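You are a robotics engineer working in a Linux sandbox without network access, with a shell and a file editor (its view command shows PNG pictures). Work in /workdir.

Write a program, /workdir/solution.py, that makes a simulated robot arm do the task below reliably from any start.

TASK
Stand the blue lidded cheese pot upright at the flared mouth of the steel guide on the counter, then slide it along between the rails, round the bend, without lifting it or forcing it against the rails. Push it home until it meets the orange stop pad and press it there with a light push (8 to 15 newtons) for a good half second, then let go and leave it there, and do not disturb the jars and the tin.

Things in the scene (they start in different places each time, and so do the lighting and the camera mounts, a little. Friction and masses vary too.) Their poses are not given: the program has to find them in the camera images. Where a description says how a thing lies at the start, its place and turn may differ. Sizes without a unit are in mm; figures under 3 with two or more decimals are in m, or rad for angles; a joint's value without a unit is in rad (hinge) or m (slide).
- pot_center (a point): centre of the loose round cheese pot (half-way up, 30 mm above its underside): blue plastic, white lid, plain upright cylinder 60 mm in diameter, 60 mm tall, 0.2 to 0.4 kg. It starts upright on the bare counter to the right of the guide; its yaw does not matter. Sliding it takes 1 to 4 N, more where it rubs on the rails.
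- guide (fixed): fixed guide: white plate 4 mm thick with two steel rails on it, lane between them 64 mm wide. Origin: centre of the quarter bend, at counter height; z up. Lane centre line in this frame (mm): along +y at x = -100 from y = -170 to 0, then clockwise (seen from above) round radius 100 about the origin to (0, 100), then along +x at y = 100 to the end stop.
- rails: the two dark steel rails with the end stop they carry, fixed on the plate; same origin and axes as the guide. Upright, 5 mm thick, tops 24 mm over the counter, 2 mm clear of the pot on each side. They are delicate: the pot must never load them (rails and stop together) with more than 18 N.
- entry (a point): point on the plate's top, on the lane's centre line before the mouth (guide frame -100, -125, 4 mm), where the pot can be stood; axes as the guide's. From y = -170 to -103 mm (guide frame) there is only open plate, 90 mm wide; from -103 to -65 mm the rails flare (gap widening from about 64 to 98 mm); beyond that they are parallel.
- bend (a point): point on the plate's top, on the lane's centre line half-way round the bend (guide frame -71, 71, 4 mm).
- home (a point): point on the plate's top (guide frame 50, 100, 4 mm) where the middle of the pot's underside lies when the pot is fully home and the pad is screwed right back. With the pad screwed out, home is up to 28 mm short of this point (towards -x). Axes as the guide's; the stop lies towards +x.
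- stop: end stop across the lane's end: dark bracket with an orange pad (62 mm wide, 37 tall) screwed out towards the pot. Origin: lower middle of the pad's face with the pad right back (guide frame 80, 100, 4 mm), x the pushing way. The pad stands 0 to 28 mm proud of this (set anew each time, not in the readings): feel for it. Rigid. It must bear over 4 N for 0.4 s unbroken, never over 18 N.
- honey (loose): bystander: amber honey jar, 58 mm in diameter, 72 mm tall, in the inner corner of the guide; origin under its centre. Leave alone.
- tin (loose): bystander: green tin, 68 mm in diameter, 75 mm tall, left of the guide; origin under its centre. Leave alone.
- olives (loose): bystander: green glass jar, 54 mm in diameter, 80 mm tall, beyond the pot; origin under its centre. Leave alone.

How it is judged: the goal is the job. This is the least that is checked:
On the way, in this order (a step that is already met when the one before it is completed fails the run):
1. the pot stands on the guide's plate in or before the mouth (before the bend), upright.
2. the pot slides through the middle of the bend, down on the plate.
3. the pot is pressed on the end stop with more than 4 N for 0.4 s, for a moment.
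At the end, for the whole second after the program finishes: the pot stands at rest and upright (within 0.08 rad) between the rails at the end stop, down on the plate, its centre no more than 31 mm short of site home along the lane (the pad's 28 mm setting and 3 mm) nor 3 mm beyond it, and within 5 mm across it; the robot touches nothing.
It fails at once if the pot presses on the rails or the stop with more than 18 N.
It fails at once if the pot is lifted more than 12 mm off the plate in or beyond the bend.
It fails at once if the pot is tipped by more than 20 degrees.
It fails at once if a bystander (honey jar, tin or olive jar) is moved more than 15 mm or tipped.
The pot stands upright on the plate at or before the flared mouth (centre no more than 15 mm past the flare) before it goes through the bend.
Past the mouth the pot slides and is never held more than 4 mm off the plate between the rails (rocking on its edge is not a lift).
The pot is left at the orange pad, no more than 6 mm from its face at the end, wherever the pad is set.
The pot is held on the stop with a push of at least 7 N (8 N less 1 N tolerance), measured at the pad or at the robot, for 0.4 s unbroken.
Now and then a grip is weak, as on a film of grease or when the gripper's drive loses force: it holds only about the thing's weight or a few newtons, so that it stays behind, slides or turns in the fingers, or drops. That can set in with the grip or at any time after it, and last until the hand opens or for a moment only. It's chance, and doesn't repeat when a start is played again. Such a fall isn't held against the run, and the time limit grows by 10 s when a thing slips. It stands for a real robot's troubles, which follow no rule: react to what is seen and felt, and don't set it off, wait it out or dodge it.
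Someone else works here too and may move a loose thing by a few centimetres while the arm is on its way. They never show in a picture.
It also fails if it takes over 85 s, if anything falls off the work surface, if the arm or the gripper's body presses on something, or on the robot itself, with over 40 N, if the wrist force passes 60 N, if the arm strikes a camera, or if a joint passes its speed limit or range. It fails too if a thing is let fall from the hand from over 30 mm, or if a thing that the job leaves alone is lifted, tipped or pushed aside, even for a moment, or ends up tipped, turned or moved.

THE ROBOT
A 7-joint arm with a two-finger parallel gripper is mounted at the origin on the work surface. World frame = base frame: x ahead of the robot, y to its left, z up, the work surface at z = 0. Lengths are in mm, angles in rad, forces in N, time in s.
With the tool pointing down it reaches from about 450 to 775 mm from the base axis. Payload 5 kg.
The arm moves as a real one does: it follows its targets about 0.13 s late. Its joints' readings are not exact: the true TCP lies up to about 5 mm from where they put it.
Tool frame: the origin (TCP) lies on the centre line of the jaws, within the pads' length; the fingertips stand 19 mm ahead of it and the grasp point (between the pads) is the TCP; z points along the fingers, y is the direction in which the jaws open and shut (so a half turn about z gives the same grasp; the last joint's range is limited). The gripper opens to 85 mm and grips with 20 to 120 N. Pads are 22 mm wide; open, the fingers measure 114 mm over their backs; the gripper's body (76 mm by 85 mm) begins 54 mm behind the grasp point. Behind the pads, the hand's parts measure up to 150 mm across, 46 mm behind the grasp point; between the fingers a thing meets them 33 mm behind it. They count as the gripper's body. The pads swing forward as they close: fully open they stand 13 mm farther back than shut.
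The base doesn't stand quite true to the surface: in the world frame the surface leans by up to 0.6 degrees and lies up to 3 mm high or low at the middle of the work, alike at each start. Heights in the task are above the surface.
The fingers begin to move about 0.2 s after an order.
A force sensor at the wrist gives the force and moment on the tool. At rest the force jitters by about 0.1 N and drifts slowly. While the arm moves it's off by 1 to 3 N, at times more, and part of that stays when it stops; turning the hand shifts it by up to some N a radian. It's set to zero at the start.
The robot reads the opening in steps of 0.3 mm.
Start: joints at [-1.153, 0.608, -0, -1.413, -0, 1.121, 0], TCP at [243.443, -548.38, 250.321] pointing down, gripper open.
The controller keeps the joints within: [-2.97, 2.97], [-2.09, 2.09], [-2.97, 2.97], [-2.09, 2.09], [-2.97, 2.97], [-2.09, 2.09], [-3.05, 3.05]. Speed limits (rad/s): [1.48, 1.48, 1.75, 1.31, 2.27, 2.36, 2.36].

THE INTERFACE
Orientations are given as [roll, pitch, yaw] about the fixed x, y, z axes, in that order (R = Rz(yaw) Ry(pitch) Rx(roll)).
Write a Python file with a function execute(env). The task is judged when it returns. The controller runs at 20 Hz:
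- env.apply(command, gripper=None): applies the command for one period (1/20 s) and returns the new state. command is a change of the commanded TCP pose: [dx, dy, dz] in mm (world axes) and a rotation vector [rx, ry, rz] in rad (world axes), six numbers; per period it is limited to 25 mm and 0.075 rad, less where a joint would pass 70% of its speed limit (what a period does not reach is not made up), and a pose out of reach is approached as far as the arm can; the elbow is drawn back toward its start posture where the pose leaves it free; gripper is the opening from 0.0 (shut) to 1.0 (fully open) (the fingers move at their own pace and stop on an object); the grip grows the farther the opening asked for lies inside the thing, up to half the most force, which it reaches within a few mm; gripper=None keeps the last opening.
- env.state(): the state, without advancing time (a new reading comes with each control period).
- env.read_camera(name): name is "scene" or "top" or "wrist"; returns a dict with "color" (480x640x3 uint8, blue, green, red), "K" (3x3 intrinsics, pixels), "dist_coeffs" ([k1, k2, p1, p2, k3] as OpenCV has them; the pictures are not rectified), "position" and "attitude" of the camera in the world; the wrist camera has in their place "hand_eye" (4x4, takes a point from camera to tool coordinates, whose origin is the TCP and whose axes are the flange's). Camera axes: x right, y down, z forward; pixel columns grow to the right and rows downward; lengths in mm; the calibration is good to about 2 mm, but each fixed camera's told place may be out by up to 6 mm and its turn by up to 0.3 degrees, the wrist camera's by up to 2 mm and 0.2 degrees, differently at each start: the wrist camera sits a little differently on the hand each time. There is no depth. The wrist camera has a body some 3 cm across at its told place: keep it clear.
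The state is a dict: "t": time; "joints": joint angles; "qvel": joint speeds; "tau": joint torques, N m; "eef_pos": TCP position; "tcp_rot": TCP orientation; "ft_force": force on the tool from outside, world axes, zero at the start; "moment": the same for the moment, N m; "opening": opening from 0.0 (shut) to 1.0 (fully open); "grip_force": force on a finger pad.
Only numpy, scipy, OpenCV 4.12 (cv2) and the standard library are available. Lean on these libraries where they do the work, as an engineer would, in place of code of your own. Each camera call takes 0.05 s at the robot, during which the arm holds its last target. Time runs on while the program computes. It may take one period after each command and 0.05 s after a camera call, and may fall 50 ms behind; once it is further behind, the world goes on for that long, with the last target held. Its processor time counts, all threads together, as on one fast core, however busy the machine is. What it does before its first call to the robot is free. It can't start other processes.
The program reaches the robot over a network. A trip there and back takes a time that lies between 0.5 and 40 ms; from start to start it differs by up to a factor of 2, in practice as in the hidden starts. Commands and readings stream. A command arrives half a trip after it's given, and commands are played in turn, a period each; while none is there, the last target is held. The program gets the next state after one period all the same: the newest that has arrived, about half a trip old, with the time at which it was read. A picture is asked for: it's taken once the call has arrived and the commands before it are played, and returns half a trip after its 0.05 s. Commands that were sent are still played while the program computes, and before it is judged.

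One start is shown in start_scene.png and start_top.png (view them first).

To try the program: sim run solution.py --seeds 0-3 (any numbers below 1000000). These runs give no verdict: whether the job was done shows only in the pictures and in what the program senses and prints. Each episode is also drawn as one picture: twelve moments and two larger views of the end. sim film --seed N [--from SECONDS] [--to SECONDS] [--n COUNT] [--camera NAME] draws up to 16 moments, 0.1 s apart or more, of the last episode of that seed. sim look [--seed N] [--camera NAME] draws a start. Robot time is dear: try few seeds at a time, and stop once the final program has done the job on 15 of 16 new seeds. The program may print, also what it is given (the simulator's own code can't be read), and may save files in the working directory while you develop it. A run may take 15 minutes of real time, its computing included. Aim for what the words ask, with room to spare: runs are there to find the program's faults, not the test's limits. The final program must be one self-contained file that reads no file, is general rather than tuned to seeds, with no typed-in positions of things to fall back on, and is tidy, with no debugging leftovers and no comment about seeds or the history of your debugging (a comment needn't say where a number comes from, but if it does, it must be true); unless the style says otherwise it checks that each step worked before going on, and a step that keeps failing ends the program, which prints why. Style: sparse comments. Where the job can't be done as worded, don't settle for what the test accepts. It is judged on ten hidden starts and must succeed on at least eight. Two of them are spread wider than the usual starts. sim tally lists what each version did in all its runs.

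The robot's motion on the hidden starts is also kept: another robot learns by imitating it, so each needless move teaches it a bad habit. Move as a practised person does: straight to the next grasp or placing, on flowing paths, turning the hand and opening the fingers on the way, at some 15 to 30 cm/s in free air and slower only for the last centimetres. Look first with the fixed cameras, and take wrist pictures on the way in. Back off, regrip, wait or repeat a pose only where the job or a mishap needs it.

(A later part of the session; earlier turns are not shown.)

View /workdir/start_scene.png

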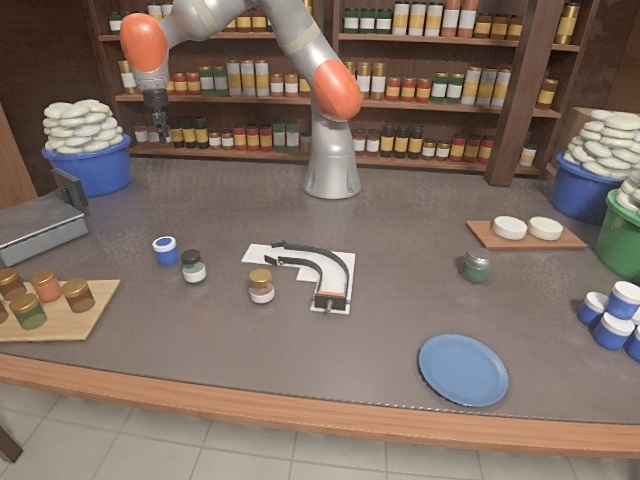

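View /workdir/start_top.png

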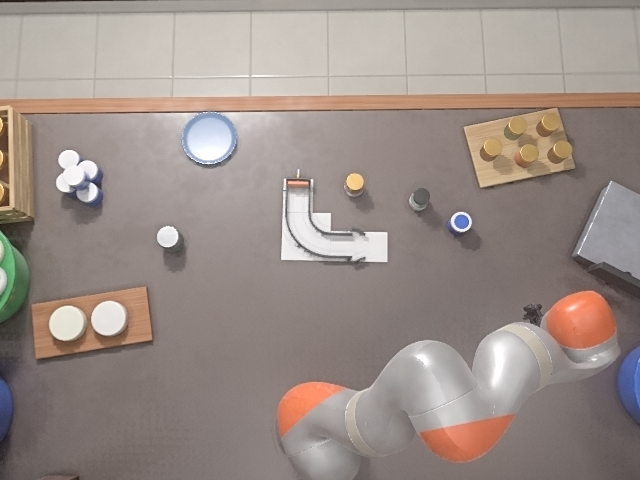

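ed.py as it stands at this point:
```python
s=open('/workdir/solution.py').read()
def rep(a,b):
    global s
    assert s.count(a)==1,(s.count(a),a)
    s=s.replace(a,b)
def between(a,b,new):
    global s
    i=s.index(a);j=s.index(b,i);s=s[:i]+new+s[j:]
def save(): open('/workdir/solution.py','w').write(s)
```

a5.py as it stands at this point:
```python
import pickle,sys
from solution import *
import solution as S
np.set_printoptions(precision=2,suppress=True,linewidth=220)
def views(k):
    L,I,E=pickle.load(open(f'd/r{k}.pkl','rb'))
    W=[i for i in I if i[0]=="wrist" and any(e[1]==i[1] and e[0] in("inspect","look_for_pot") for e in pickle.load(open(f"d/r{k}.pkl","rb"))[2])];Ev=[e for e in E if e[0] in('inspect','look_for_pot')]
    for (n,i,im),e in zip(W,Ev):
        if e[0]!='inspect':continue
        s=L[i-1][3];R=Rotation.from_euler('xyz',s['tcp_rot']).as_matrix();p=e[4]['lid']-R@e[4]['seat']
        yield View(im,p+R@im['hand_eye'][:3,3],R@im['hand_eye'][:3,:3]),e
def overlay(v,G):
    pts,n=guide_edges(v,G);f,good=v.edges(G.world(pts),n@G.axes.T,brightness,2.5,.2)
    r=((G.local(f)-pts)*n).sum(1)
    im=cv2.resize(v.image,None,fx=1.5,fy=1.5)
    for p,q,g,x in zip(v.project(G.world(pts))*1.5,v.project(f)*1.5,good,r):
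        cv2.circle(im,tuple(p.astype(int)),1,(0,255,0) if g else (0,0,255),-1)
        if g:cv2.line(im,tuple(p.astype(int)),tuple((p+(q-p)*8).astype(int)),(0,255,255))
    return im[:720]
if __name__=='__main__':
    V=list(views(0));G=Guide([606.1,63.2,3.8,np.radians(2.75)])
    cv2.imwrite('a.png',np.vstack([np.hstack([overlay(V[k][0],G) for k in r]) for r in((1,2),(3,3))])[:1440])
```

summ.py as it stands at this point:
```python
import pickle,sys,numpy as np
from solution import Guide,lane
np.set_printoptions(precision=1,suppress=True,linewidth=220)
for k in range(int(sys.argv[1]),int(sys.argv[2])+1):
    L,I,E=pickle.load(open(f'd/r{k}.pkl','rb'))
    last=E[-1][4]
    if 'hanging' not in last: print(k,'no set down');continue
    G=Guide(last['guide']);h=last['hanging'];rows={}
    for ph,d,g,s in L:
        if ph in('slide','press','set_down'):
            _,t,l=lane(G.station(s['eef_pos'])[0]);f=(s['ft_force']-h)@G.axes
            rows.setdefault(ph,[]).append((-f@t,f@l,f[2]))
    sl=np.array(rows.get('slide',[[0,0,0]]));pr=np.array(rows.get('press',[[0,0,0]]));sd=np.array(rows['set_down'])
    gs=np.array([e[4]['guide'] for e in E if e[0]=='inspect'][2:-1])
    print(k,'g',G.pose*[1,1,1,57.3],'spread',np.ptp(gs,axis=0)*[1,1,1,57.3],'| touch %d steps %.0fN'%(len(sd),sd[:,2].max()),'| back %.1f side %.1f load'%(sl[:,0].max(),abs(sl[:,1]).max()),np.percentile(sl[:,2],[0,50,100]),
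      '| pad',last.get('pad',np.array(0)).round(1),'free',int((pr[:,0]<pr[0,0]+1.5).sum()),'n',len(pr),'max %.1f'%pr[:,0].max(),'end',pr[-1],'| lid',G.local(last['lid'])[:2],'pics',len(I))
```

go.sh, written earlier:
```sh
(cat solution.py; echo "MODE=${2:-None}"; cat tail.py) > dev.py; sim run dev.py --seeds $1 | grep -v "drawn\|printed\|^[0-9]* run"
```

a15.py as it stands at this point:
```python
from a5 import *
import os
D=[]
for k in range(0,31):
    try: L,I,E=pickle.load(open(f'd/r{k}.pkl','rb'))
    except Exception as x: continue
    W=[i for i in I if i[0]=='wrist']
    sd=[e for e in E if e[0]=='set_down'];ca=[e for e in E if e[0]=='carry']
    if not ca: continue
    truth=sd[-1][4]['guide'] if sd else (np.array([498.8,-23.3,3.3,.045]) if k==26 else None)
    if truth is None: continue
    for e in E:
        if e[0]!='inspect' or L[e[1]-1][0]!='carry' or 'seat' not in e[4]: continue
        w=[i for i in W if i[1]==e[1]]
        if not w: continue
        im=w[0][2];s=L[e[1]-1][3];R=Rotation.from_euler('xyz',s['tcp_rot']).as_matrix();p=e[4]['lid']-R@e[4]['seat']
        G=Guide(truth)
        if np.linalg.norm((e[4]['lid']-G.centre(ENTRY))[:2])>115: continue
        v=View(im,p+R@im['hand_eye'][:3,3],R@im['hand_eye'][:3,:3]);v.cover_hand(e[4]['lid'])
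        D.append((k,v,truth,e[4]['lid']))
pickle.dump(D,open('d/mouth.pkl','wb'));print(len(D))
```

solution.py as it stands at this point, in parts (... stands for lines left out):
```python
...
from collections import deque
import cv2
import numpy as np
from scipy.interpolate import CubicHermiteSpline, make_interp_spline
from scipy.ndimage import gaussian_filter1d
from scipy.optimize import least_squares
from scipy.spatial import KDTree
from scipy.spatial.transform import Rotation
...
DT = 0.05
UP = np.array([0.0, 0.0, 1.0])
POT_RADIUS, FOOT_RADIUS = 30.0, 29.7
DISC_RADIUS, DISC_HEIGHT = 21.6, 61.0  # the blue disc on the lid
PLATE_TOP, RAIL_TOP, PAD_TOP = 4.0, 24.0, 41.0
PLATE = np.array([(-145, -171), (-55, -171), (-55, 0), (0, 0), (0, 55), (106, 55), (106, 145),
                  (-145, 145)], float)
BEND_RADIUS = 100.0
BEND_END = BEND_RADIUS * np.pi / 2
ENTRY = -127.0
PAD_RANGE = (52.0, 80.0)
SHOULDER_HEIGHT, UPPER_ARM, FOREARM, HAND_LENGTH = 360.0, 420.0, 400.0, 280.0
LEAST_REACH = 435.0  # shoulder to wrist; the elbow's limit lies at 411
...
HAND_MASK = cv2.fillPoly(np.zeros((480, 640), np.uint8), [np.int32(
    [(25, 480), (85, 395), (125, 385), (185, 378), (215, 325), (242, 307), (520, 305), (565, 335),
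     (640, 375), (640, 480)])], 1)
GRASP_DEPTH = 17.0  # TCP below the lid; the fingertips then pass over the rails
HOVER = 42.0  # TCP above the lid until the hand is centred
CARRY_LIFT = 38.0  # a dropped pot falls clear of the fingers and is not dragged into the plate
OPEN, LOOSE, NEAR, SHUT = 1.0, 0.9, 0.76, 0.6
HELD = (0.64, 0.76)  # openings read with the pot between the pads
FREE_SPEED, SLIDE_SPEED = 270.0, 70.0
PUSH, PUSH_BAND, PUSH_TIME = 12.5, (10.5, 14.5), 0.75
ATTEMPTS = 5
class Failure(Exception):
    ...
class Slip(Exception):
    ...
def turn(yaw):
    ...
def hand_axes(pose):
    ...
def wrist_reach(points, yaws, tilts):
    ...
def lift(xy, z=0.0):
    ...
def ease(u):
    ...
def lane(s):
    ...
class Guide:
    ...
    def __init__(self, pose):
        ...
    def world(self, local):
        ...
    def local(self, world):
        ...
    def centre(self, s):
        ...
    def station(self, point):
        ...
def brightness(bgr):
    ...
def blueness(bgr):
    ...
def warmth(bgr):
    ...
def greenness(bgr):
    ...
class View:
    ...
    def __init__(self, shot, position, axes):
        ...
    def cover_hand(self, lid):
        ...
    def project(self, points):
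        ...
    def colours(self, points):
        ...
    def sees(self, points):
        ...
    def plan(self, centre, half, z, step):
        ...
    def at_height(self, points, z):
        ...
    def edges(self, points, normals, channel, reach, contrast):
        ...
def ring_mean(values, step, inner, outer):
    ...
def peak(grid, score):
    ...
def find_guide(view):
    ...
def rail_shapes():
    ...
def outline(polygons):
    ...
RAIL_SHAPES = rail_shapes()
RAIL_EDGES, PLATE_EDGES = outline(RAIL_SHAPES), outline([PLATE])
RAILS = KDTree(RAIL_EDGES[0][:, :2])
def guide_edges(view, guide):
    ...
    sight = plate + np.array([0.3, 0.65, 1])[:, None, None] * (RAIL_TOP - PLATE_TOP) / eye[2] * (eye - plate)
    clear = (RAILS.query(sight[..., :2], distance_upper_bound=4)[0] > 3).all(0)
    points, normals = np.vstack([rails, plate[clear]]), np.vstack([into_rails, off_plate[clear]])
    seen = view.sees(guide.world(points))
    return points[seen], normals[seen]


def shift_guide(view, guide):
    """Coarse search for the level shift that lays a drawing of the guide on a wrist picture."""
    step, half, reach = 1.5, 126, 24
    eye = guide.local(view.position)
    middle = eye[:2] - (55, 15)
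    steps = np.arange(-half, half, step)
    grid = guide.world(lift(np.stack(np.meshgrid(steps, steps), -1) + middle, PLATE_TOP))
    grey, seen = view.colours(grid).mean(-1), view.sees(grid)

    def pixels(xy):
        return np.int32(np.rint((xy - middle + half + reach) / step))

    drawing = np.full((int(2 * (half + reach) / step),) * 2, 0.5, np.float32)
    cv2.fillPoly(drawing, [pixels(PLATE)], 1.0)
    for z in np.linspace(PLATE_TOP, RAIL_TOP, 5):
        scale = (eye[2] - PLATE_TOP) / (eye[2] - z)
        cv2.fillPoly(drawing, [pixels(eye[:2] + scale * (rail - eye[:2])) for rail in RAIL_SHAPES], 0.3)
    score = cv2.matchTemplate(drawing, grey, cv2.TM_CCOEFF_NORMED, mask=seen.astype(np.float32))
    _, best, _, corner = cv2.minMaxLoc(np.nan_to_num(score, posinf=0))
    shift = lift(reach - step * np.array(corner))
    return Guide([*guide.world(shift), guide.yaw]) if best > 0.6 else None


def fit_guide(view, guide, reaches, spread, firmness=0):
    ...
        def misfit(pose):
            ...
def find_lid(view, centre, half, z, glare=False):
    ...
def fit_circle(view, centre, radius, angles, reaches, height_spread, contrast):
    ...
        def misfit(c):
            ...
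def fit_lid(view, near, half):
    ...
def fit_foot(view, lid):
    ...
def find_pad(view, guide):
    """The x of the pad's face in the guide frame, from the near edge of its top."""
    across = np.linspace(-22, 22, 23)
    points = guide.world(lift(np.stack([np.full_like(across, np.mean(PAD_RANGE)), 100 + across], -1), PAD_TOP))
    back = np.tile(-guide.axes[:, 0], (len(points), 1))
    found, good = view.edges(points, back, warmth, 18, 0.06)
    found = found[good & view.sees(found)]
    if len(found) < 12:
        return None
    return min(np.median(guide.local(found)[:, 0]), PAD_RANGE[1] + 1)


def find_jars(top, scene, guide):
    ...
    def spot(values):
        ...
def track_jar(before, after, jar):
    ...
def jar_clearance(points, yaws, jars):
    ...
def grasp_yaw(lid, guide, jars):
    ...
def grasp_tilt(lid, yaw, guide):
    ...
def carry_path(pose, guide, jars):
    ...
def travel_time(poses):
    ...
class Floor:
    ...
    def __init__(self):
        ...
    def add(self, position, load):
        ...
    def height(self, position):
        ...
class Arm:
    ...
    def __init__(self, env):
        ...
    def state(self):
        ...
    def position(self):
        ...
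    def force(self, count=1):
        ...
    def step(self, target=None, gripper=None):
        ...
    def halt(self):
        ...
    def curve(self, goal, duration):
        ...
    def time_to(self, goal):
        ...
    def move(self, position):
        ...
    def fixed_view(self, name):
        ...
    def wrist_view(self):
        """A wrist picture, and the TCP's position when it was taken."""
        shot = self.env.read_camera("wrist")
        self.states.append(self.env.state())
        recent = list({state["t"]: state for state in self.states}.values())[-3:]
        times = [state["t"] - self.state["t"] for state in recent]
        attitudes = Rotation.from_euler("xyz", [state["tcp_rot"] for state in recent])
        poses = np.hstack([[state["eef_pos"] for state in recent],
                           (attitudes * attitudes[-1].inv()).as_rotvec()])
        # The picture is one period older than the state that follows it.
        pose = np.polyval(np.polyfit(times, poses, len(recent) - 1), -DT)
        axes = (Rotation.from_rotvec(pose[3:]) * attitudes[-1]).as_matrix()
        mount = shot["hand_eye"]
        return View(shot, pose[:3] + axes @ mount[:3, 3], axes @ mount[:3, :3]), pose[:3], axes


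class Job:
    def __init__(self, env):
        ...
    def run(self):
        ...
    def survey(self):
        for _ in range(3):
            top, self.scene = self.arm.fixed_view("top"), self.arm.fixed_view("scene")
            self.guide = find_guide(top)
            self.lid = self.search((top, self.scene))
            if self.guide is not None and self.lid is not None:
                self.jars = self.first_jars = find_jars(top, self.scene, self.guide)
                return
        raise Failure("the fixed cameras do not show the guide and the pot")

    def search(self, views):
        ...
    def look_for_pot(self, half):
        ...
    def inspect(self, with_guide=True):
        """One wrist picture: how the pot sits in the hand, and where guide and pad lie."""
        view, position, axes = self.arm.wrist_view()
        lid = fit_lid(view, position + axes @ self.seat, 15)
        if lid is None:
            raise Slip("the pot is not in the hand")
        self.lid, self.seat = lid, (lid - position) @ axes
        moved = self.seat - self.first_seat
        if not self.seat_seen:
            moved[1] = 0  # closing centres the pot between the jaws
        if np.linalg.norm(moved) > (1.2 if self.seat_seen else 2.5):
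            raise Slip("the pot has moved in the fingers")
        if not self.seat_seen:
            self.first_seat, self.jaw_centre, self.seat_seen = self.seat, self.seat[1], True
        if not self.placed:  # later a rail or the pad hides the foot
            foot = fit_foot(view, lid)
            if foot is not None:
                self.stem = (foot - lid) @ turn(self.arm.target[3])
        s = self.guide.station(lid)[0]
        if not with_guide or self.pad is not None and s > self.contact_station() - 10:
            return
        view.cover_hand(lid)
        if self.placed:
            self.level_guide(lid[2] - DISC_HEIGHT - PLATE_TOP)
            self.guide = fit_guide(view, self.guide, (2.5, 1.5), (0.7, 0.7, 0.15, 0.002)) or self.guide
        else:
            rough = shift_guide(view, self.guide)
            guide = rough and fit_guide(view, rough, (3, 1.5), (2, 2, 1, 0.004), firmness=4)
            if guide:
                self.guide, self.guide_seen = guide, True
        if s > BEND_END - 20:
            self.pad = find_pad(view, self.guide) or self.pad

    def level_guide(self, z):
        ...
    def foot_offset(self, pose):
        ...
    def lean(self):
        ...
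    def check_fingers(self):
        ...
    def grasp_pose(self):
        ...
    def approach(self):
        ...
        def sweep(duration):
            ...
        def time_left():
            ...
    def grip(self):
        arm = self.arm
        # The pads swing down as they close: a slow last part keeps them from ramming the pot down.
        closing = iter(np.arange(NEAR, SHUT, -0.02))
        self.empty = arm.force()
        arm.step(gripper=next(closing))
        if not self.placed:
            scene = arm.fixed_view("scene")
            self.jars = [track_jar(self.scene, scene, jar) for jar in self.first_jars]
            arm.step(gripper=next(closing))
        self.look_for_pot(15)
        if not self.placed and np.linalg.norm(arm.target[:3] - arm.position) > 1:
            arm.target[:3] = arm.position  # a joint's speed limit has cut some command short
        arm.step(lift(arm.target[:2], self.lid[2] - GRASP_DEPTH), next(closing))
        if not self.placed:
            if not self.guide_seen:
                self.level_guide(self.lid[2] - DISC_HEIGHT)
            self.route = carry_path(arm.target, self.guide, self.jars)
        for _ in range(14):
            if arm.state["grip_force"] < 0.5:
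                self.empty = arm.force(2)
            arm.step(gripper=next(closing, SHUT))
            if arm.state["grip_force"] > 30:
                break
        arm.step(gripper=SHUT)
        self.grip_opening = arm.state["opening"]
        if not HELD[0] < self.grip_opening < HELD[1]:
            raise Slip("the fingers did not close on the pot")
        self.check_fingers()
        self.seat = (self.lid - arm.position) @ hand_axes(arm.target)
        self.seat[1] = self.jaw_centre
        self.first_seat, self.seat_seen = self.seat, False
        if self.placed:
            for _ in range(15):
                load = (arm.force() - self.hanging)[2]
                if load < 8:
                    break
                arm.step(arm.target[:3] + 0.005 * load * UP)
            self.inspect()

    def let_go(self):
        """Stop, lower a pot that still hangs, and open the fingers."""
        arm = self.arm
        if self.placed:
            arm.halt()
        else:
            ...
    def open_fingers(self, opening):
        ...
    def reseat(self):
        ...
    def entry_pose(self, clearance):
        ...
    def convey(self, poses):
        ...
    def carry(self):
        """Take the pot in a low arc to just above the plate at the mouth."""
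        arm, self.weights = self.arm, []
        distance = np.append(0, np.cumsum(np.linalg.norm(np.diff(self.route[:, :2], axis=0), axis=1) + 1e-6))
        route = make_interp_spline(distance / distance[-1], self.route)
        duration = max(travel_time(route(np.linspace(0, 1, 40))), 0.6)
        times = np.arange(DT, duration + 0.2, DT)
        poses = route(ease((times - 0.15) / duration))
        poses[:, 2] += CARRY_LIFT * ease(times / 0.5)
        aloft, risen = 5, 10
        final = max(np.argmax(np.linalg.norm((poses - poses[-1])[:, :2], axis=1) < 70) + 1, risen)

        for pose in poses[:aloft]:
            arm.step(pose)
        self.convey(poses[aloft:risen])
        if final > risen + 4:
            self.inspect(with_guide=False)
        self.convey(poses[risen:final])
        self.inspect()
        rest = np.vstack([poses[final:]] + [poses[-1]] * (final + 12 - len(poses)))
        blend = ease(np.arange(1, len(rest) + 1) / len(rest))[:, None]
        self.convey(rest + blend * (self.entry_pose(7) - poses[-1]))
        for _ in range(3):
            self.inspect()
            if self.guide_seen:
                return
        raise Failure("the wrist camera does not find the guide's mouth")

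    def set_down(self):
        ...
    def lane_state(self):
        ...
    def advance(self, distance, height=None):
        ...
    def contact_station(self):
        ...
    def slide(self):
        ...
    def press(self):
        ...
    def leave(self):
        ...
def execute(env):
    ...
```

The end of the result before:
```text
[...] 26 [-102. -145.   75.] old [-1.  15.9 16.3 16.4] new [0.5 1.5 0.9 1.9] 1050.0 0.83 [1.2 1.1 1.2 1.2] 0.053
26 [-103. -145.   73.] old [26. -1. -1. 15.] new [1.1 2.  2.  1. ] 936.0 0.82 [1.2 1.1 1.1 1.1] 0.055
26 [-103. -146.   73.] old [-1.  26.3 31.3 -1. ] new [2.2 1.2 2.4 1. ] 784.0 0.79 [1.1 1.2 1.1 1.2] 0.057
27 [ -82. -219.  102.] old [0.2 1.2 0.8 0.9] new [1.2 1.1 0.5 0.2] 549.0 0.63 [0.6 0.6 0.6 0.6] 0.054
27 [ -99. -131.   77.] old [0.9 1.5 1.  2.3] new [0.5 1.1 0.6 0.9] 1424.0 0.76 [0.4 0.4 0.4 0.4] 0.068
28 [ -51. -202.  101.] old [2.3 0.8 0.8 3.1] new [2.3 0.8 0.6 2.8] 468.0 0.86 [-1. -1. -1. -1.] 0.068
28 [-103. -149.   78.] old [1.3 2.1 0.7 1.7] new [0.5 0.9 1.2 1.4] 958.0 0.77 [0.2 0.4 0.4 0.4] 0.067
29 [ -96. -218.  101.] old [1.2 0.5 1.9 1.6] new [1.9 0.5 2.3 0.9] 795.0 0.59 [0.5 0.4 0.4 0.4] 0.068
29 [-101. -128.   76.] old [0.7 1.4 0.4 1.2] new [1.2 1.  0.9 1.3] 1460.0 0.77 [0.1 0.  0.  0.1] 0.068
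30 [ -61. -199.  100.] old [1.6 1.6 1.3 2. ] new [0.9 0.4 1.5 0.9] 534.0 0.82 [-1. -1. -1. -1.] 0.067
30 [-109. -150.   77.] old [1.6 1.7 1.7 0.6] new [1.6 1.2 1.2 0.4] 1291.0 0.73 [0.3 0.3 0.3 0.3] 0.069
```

```bash
cd /workdir && python3 - <<'E'
from ed import *
rep('''def shift_guide(view, guide):
    """Coarse search for the level shift that lays a drawing of the guide on a wrist picture."""
''','''def slopes(grey):
    """Directions of a picture's sharp edges; the soft ones of shadows count for little."""
    gradient = np.dstack(np.gradient(cv2.GaussianBlur(np.log(grey), (0, 0), 0.7)))
    steepness = np.linalg.norm(gradient, axis=-1, keepdims=True)
    return gradient * steepness / (steepness ** 2 + 0.06 ** 2)


def shift_guide(view, guide):
    """Coarse search for the level shift that lays a drawing of the guide on a wrist picture."""
''')
rep('''    score = cv2.matchTemplate(drawing, grey, cv2.TM_CCOEFF_NORMED, mask=seen.astype(np.float32))
    _, best, _, corner = cv2.minMaxLoc(np.nan_to_num(score, posinf=0))
    shift = lift(reach - step * np.array(corner))
    return Guide([*guide.world(shift), guide.yaw]) if best > 0.6 else None
''','''    score = cv2.matchTemplate(slopes(drawing), slopes(grey + 5) * seen[..., None], cv2.TM_CCORR)
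    shift = lift(reach - step * np.array(cv2.minMaxLoc(score)[3]))
    return Guide([*guide.world(shift), guide.yaw])
''')
rep('''            rough = shift_guide(view, self.guide)
            guide = rough and fit_guide(view, rough, (3, 1.5), (2, 2, 1, 0.004), firmness=4)
''','''            guide = fit_guide(view, shift_guide(view, self.guide), (3, 1.5), (2, 2, 1, 0.004), firmness=4)
''')
rep('''        for _ in range(3):
            self.inspect()
            if self.guide_seen:
                return
        raise Failure("the wrist camera does not find the guide's mouth")
''','''        self.inspect()
        for ahead in (22, 40):  # from above the rails' height, nearer to the flare
            if not self.guide_seen:
                goal = self.entry_pose(CARRY_LIFT - 10) + np.append(ahead * self.guide.axes[:, 1], (0, 0))
                self.convey(arm.curve(np.append(arm.target[:2], goal[2:]), 0.3))
                self.convey(arm.curve(goal, 0.5))
                self.inspect()
        if not self.guide_seen:
            raise Failure("the wrist camera does not find the guide's mouth")
''') if False else None
rep('''        for _ in range(3):
            self.inspect()
            if self.guide_seen:
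                return
        raise Failure("the wrist camera does not find the guide's mouth")
''','''        self.inspect()
        for clearance in (18, 28):
            if not self.guide_seen:
                self.convey(arm.curve(self.entry_pose(clearance), 0.4))
                self.inspect()
        if not self.guide_seen:
            raise Failure("the wrist camera does not find the guide's mouth")
''')
rep('''    points = guide.world(lift(np.stack([np.full_like(across, np.mean(PAD_RANGE)), 100 + across], -1), PAD_TOP))
''','''    points = guide.world((np.mean(PAD_RANGE), BEND_RADIUS, PAD_TOP) + np.outer(across, (0, 1, 0)))
''')
rep("A wrist picture, and the TCP's position when it was taken.","A wrist picture, and the tool's position and axes when it was taken.")
save()
E
cat > a17.py <<'E'
from a5 import *
import time
D=pickle.load(open('d/mouth.pkl','rb'));rng=np.random.default_rng(1);T=[]
for k,v,truth,lid in D:
    n=[]
    for j in range(10):
        G=Guide(truth+rng.uniform(-1,1,4)*[15,15,2.5,.008])
        t=time.time();r=shift_guide(v,G);T.append(time.time()-t)
        g=fit_guide(v,r,(3,1.5),(2,2,1,.004),4)
        n.append((np.linalg.norm((r.pose-truth)[:2]),np.linalg.norm((g.pose-truth)[:2]) if g else -1))
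    n=np.array(n)
    if n[:,0].max()>5 or n[:,1].min()<0 or n[:,1].max()>2.5:print(k,Guide(truth).local(lid).round(),n[:,0].round(0),n[:,1].round(1))
print(np.mean(T))
E
python3 a17.py; awk 'length>110' solution.py
```

```text
0 [-101. -128.   68.] [2. 3. 3. 1. 2. 2. 5. 3. 1. 1.] [0.6 0.7 0.6 0.6 0.5 0.7 0.6 0.6 0.7 0.6]
2 [ -96. -171.   76.] [15. 15. 13.  2. 13. 13. 13. 14. 14. 14.] [13.3 13.4 13.1 -1.  13.1 13.1 13.3 13.4 13.4 13.5]
2 [-100. -124.   70.] [13. 13. 12. 12. 12. 13.  1. 13. 11. 10.] [11.8 11.8 11.8 11.8 11.8 11.8 -1.  11.8 11.8 11.8]
6 [-103. -223.   75.] [4. 3. 2. 4. 3. 5. 3. 2. 4. 1.] [2.  1.9 1.7 2.  1.7 2.2 1.8 1.8 1.9 1.6]
7 [ -75. -216.   76.] [2. 4. 3. 2. 3. 1. 5. 3. 4. 3.] [1.3 2.6 1.8 1.7 1.8 1.4 2.5 2.2 2.5 2.1]
14 [ -85. -221.  103.] [4. 3. 4. 3. 5. 5. 4. 4. 5. 4.] [1.9 1.5 1.5 0.9 2.  1.8 1.8 1.8 1.7 1.1]
17 [ -88. -189.   74.] [1. 2. 2. 3. 1. 1. 1. 1. 2. 1.] [-1. -1. -1. -1. -1. -1. -1. -1. -1. -1.]
18 [ -59. -203.  102.] [0. 1. 1. 1. 2. 2. 1. 1. 1. 3.] [ 0.3 -1.   0.4 -1.   0.7  1.1  1.   0.4  0.4  0.8]
18 [ -59. -203.  102.] [27. 27. 27. 27. 20. 21. 25. 24. 25. 26.] [26.6 26.3 26.3 26.5 -1.  26.3 26.  26.1 26.  26.2]
26 [ -52. -196.   99.] [2. 2. 3. 3. 4. 2. 3. 3. 2. 2.] [-1. -1. -1. -1. -1. -1. -1. -1. -1. -1.]
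28 [ -51. -202.  101.] [2. 1. 4. 1. 3. 1. 2. 1. 2. 2.] [-1. -1. -1. -1. -1. -1. -1. -1. -1. -1.]
30 [ -61. -199.  100.] [3. 2. 1. 2. 2. 0. 1. 1. 3. 1.] [-1. -1. -1. -1. -1. -1. -1. -1. -1. -1.]
0.026418704456753202
```

```bash
cd /workdir && sh go.sh 201 && python3 summ.py 31
```

```text
seed 201: ran (16.67 s)
  peaks (forces smoothed over 0.04 s; joint_speed as a share of its limit): {'wrist_N': 13.4, 'joint_speed': 0.53}
    log 31
    The pot is home.
Traceback (most recent call last):
  File "/workdir/summ.py", line 4, in <module>
    for k in range(int(sys.argv[1]),int(sys.argv[2])+1):
                                        ~~~~~~~~^^^
IndexError: list index out of range
```

```bash
cd /workdir && python3 summ.py 31 31; sim run solution.py --seeds 300-303
```

```text
31 g [497.8 -22.2   2.1   2.9] spread [0.7 1.1 1.7 0.5] | touch 19 steps 16N | back 2.5 side 0.9 load [0.6 4.2 7.3] | pad 61.0 free 8 n 38 max 11.9 end [11.9 -0.2  2.5] | lid [29.1 99.8] pics 16
seed 300: ran (16.6 s)
  peaks (forces smoothed over 0.04 s; joint_speed as a share of its limit): {'wrist_N': 12.88, 'joint_speed': 0.5}; upsets: ['pot was moved 15 mm at 1.2 s']
  printed:
    The pot is home.
seed 301: ran (17.53 s)
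  peaks (forces smoothed over 0.04 s; joint_speed as a share of its limit): {'wrist_N': 11.81, 'joint_speed': 0.33}; upsets: ['pot was moved 23 mm at 0.9 s']
  printed:
    The pot is home.
seed 302: ran (17.62 s)
  peaks (forces smoothed over 0.04 s; joint_speed as a share of its limit): {'wrist_N': 17.46, 'joint_speed': 0.37}; upsets: ['pot was moved 35 mm at 1.5 s']
  printed:
    The pot is home.
seed 303: ran (16.87 s)
  peaks (forces smoothed over 0.04 s; joint_speed as a share of its limit): {'wrist_N': 11.85, 'joint_speed': 0.39}
  printed:
    The pot is home.
seed 300 drawn, picture: /workdir/pics/film_75_300.png
seed 301 drawn, picture: /workdir/pics/film_75_301.png
seed 302 drawn, picture: /workdir/pics/film_75_302.png
seed 303 drawn, picture: /workdir/pics/film_75_303.png
4 run
```

View /workdir/pics/film_75_302.png

```bash
cd /workdir && sim run solution.py --seeds 304-309
```

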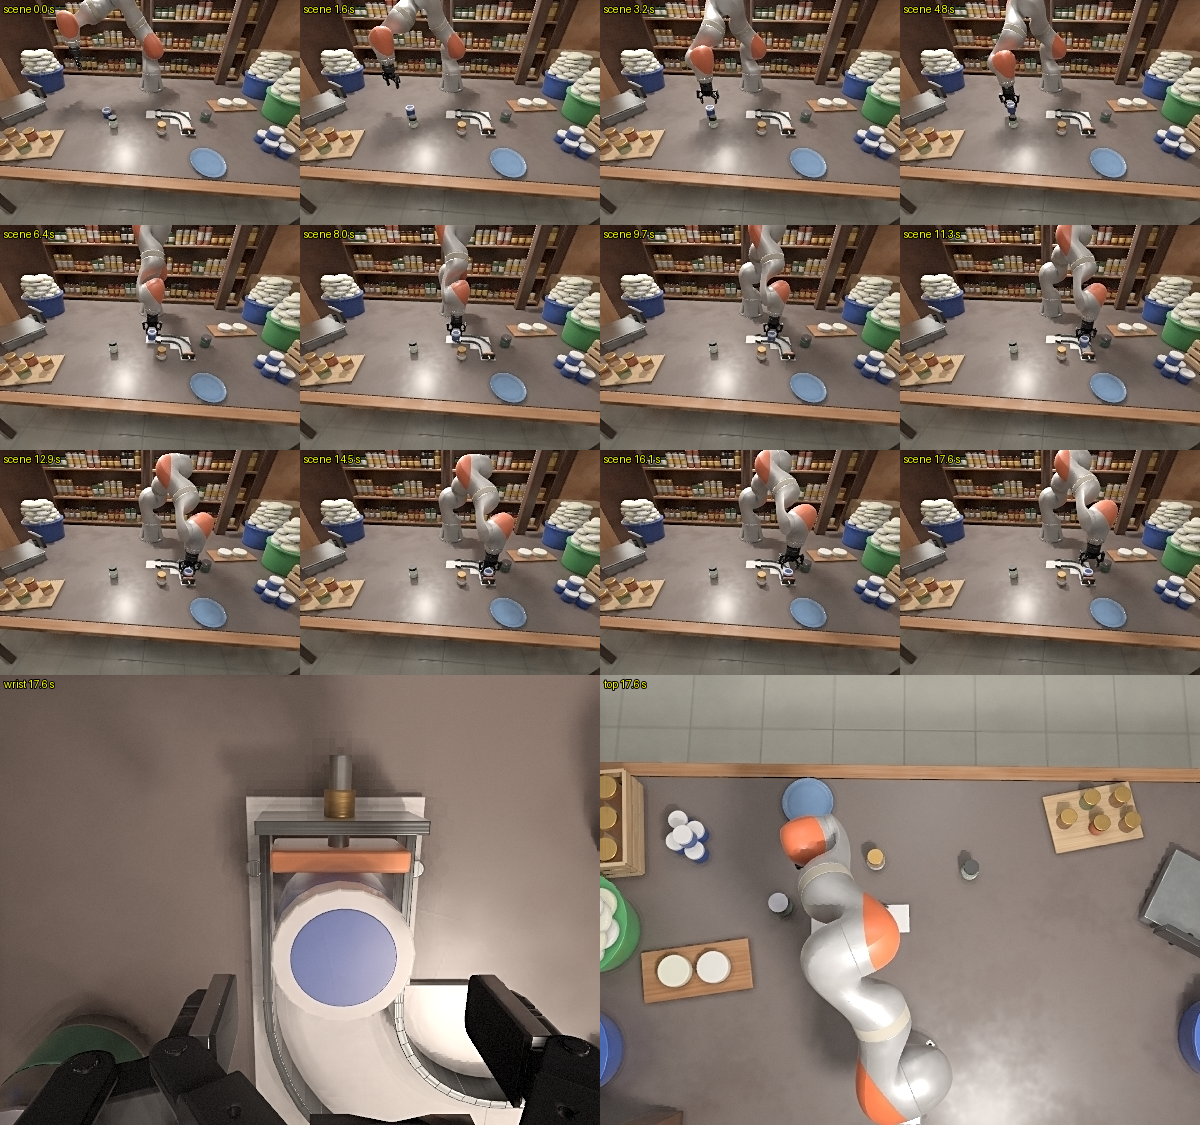

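```text
seed 304: ran (17.38 s)
  peaks (forces smoothed over 0.04 s; joint_speed as a share of its limit): {'wrist_N': 11.77, 'joint_speed': 0.51}
  printed:
    The pot is home.
seed 305: ran (18.21 s)
  peaks (forces smoothed over 0.04 s; joint_speed as a share of its limit): {'wrist_N': 14.39, 'joint_speed': 0.48}; upsets: ['pot was moved 32 mm at 1.4 s']
  printed:
    The pot is home.
seed 306: ran (16.37 s)
  peaks (forces smoothed over 0.04 s; joint_speed as a share of its limit): {'wrist_N': 21.83, 'joint_speed': 0.47}; upsets: ['pot was moved 31 mm at 1.2 s']
  printed:
    The pot is home.
seed 307: ran (17.18 s)
  peaks (forces smoothed over 0.04 s; joint_speed as a share of its limit): {'wrist_N': 17.69, 'joint_speed': 0.31}
  printed:
    The pot is home.
seed 308: ran (17.15 s)
  peaks (forces smoothed over 0.04 s; joint_speed as a share of its limit): {'wrist_N': 14.45, 'joint_speed': 0.34}; upsets: ['pot was moved 21 mm at 1.2 s']
  printed:
    The pot is home.
seed 309: ran (21.98 s)
  peaks (forces smoothed over 0.04 s; joint_speed as a share of its limit): {'wrist_N': 12.21, 'joint_speed': 0.51}
  printed:
    Gripping again: the fingers have lost their hold.
    Gripping again: the fingers have lost their hold.
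    The pot is home.
seed 304 drawn, picture: /workdir/pics/film_81_304.png
seed 305 drawn, picture: /workdir/pics/film_81_305.png
seed 306 drawn, picture: /workdir/pics/film_81_306.png
seed 307 drawn, picture: /workdir/pics/film_81_307.png
seed 308 drawn, picture: /workdir/pics/film_81_308.png
seed 309 drawn, picture: /workdir/pics/film_81_309.png
6 run
```

View /workdir/pics/film_81_309.png

```bash
cd /workdir && sim run solution.py --seeds 310-315
```

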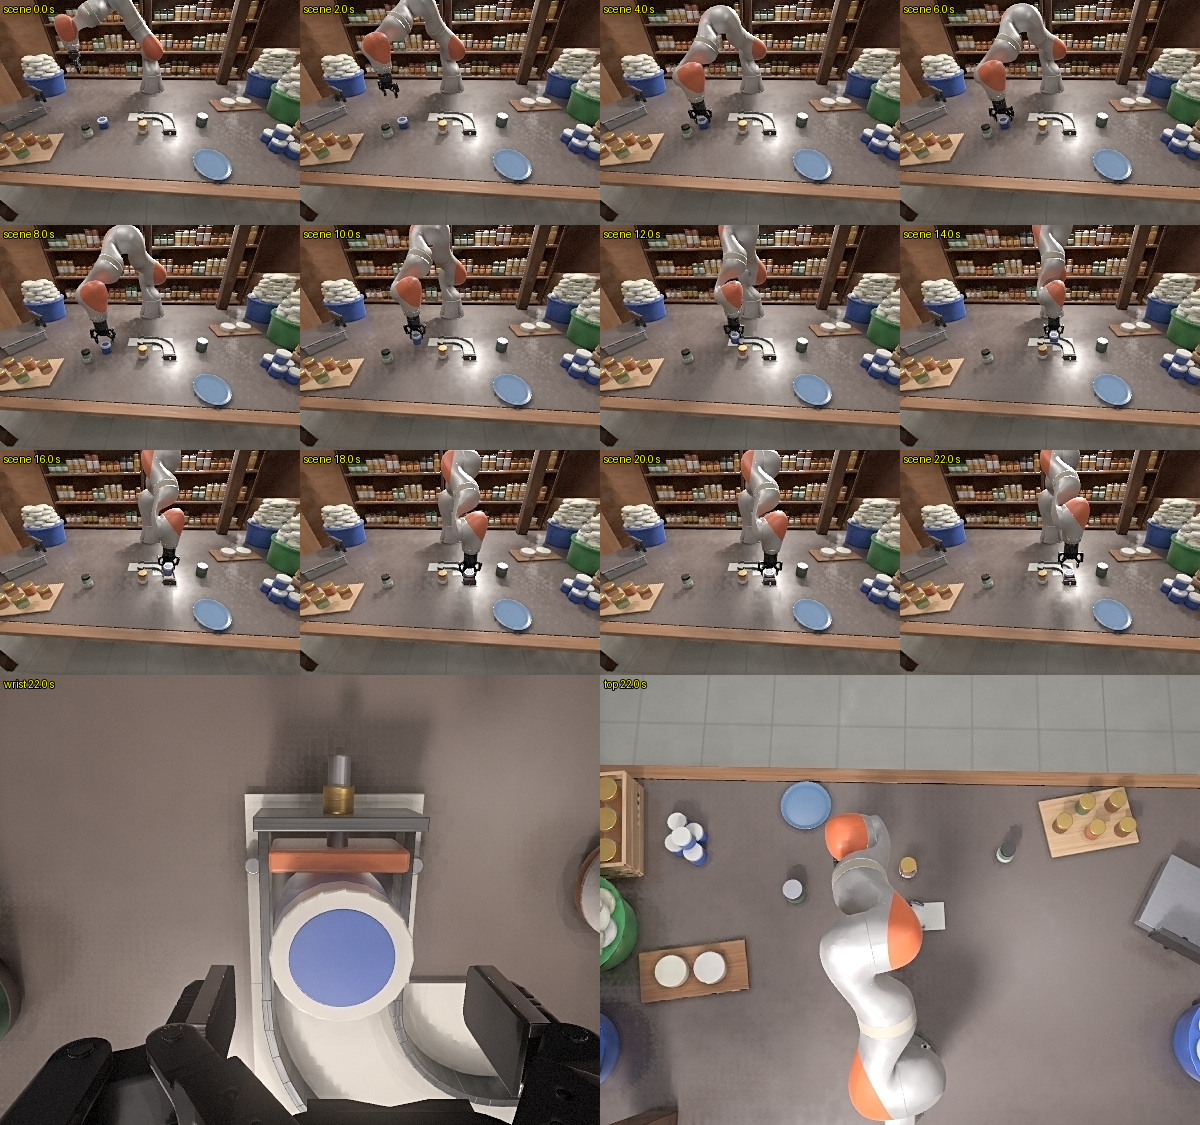

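```text
seed 310: ran (16.35 s)
  peaks (forces smoothed over 0.04 s; joint_speed as a share of its limit): {'wrist_N': 14.48, 'joint_speed': 0.39}
  printed:
    The pot is home.
seed 311: ran (17.22 s)
  peaks (forces smoothed over 0.04 s; joint_speed as a share of its limit): {'wrist_N': 14.34, 'joint_speed': 0.36}
  printed:
    The pot is home.
seed 312: ran (16.82 s)
  peaks (forces smoothed over 0.04 s; joint_speed as a share of its limit): {'wrist_N': 13.2, 'joint_speed': 0.52}; upsets: ['pot was moved 31 mm at 1.3 s']
  printed:
    The pot is home.
seed 313: ran (17.89 s)
  peaks (forces smoothed over 0.04 s; joint_speed as a share of its limit): {'wrist_N': 11.5, 'joint_speed': 0.47}; upsets: ['pot was moved 16 mm at 1.2 s']
  printed:
    The pot is home.
seed 314: ran (16.48 s)
  peaks (forces smoothed over 0.04 s; joint_speed as a share of its limit): {'wrist_N': 17.87, 'joint_speed': 0.35}; upsets: ['pot was moved 18 mm at 1.0 s']
  printed:
    The pot is home.
seed 315: ran (16.79 s)
  peaks (forces smoothed over 0.04 s; joint_speed as a share of its limit): {'wrist_N': 12.15, 'joint_speed': 0.52}
  printed:
    The pot is home.
seed 310 drawn, picture: /workdir/pics/film_87_310.png
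seed 311 drawn, picture: /workdir/pics/film_87_311.png
seed 312 drawn, picture: /workdir/pics/film_87_312.png
seed 313 drawn, picture: /workdir/pics/film_87_313.png
seed 314 drawn, picture: /workdir/pics/film_87_314.png
seed 315 drawn, picture: /workdir/pics/film_87_315.png
6 run
```

```bash
cd /workdir && python3 - <<'E'
import cv2,glob,numpy as np
T=[]
for s in range(300,316):
    im=cv2.imread(glob.glob(f'pics/film_*_{s}.png')[-1])
    w=cv2.resize(im[720:1080,170:520],(250,250))
    a=cv2.resize(im[85:165,60:240],(250,125));b=cv2.resize(im[535:615,960:1140],(250,125))
    t=np.hstack([w,np.vstack([a,b])]);cv2.putText(t,str(s),(4,18),0,.6,(0,255,255),2);T.append(t)
cv2.imwrite('a.png',np.vstack([np.hstack(T[i:i+4]) for i in range(0,16,4)]))
E
sim tally | tail -25; grep -n -i "seed\|debug\|open(\|print" solution.py; python3 -m pyflakes solution.py 2>&1 | head
```

View /workdir/a.png

```text
versions 1-10: 31 runs
version 11, dev.py: 1 runs, on seeds 11; peak wrist force 22 N, highest fall 0 mm, largest shift of a thing to be left alone 0 mm
version 12, dev.py: 1 runs, on seeds 9; peak wrist force 61 N, highest fall 17 mm, largest shift of a thing to be left alone 0 mm
version 13, dev.py: 1 runs, on seeds 11; peak wrist force 21 N, highest fall 0 mm, largest shift of a thing to be left alone 0 mm
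version 14, dev.py: 1 runs, on seeds 12; peak wrist force 3 N, highest fall 0 mm, largest shift of a thing to be left alone 0 mm
version 15, dev.py: 1 runs, on seeds 13; peak wrist force 15 N, highest fall 0 mm, largest shift of a thing to be left alone 0 mm
version 16, probe.py: 20 runs, on seeds 100-119; peak wrist force 0 N, highest fall 0 mm, largest shift of a thing to be left alone 0 mm
version 17, dev.py: 1 runs, on seeds 9; peak wrist force 23 N, highest fall 17 mm, largest shift of a thing to be left alone 0 mm
version 18, dev.py: 1 runs, on seeds 12; peak wrist force 35 N, highest fall 17 mm, largest shift of a thing to be left alone 0 mm
version 19, dev.py: 4 runs, on seeds 112-115; peak wrist force 22 N, highest fall 0 mm, largest shift of a thing to be left alone 0 mm
version 20, dev.py: 8 runs, on seeds 200-207; peak wrist force 17 N, highest fall 0 mm, largest shift of a thing to be left alone 0 mm
version 21, dev.py: 1 runs, on seeds 201; peak wrist force 13 N, highest fall 0 mm, largest shift of a thing to be left alone 0 mm
version 22, solution.py as it stands: 16 runs, on seeds 300-315; peak wrist force 22 N, highest fall 0 mm, largest shift of a thing to be left alone 0 mm
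599:                print(f"Gripping again: {slip}.")
995:        print("The pot is home.")
998:        print(f"Stopped: {failure}.")
```

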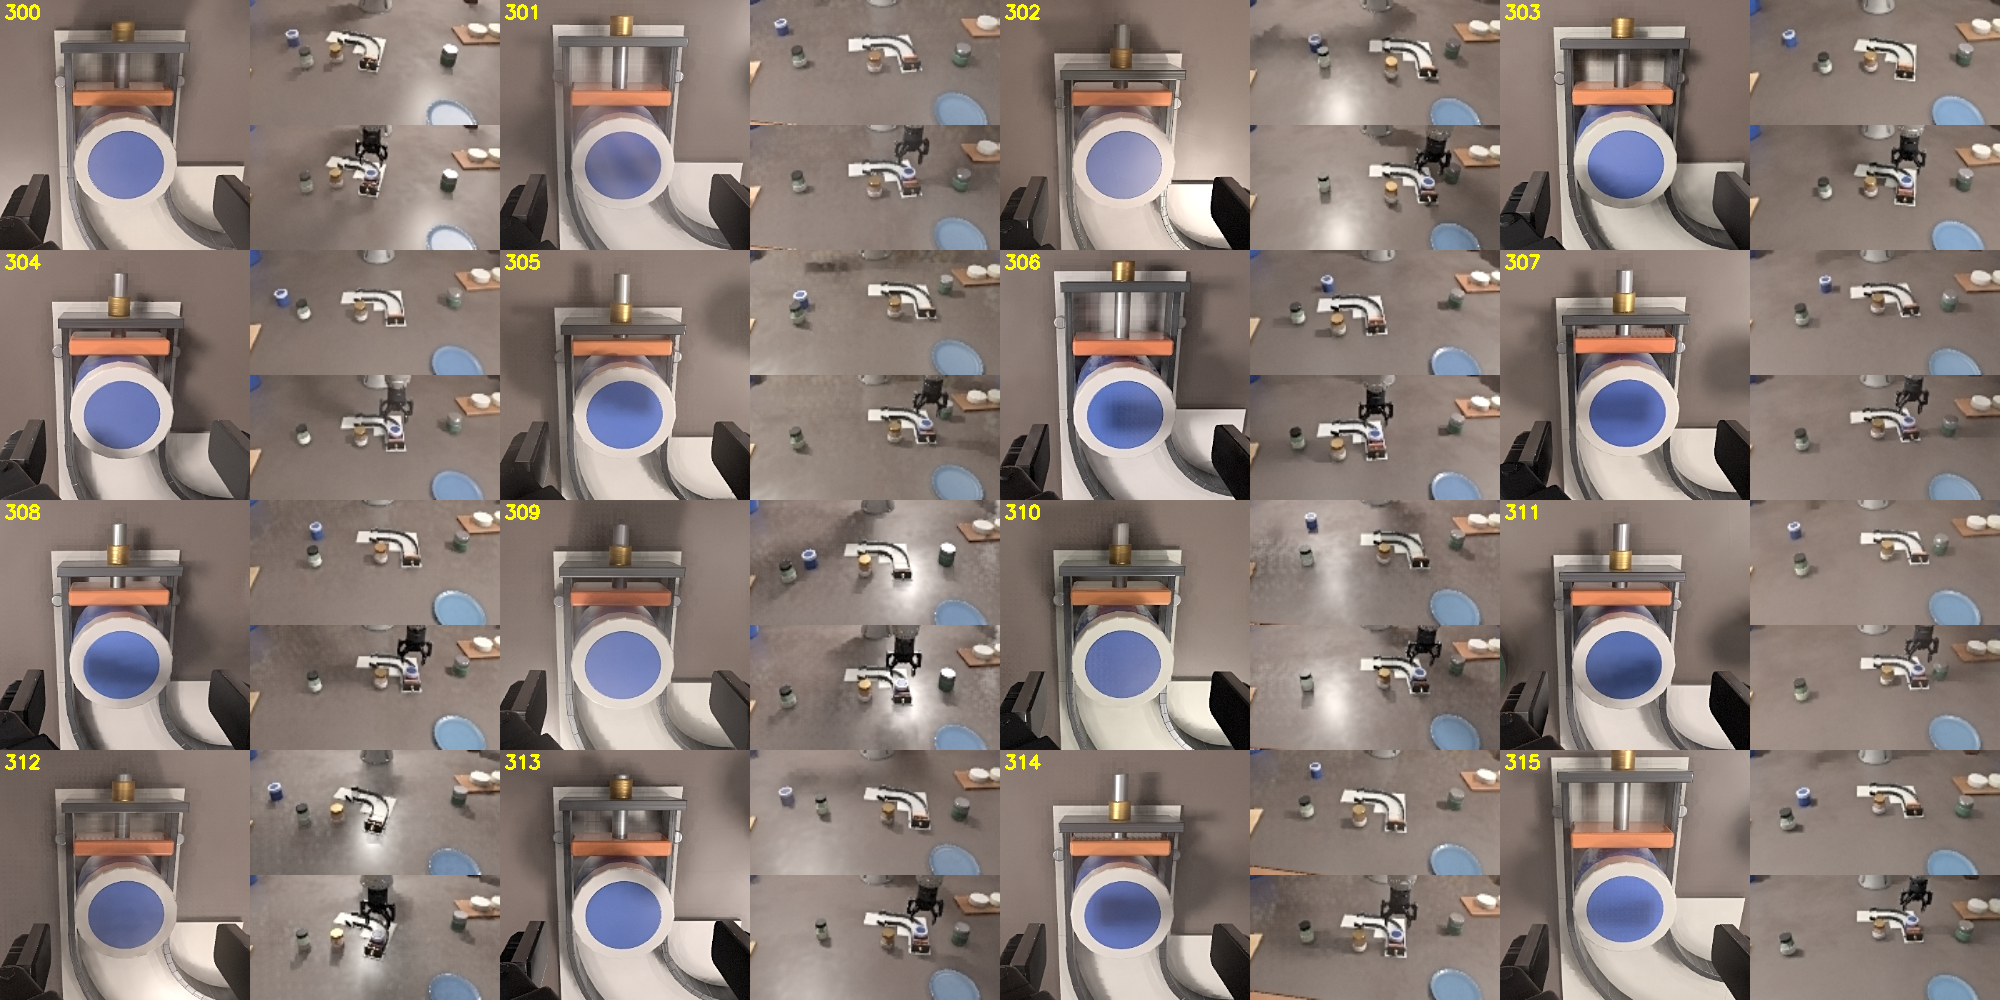

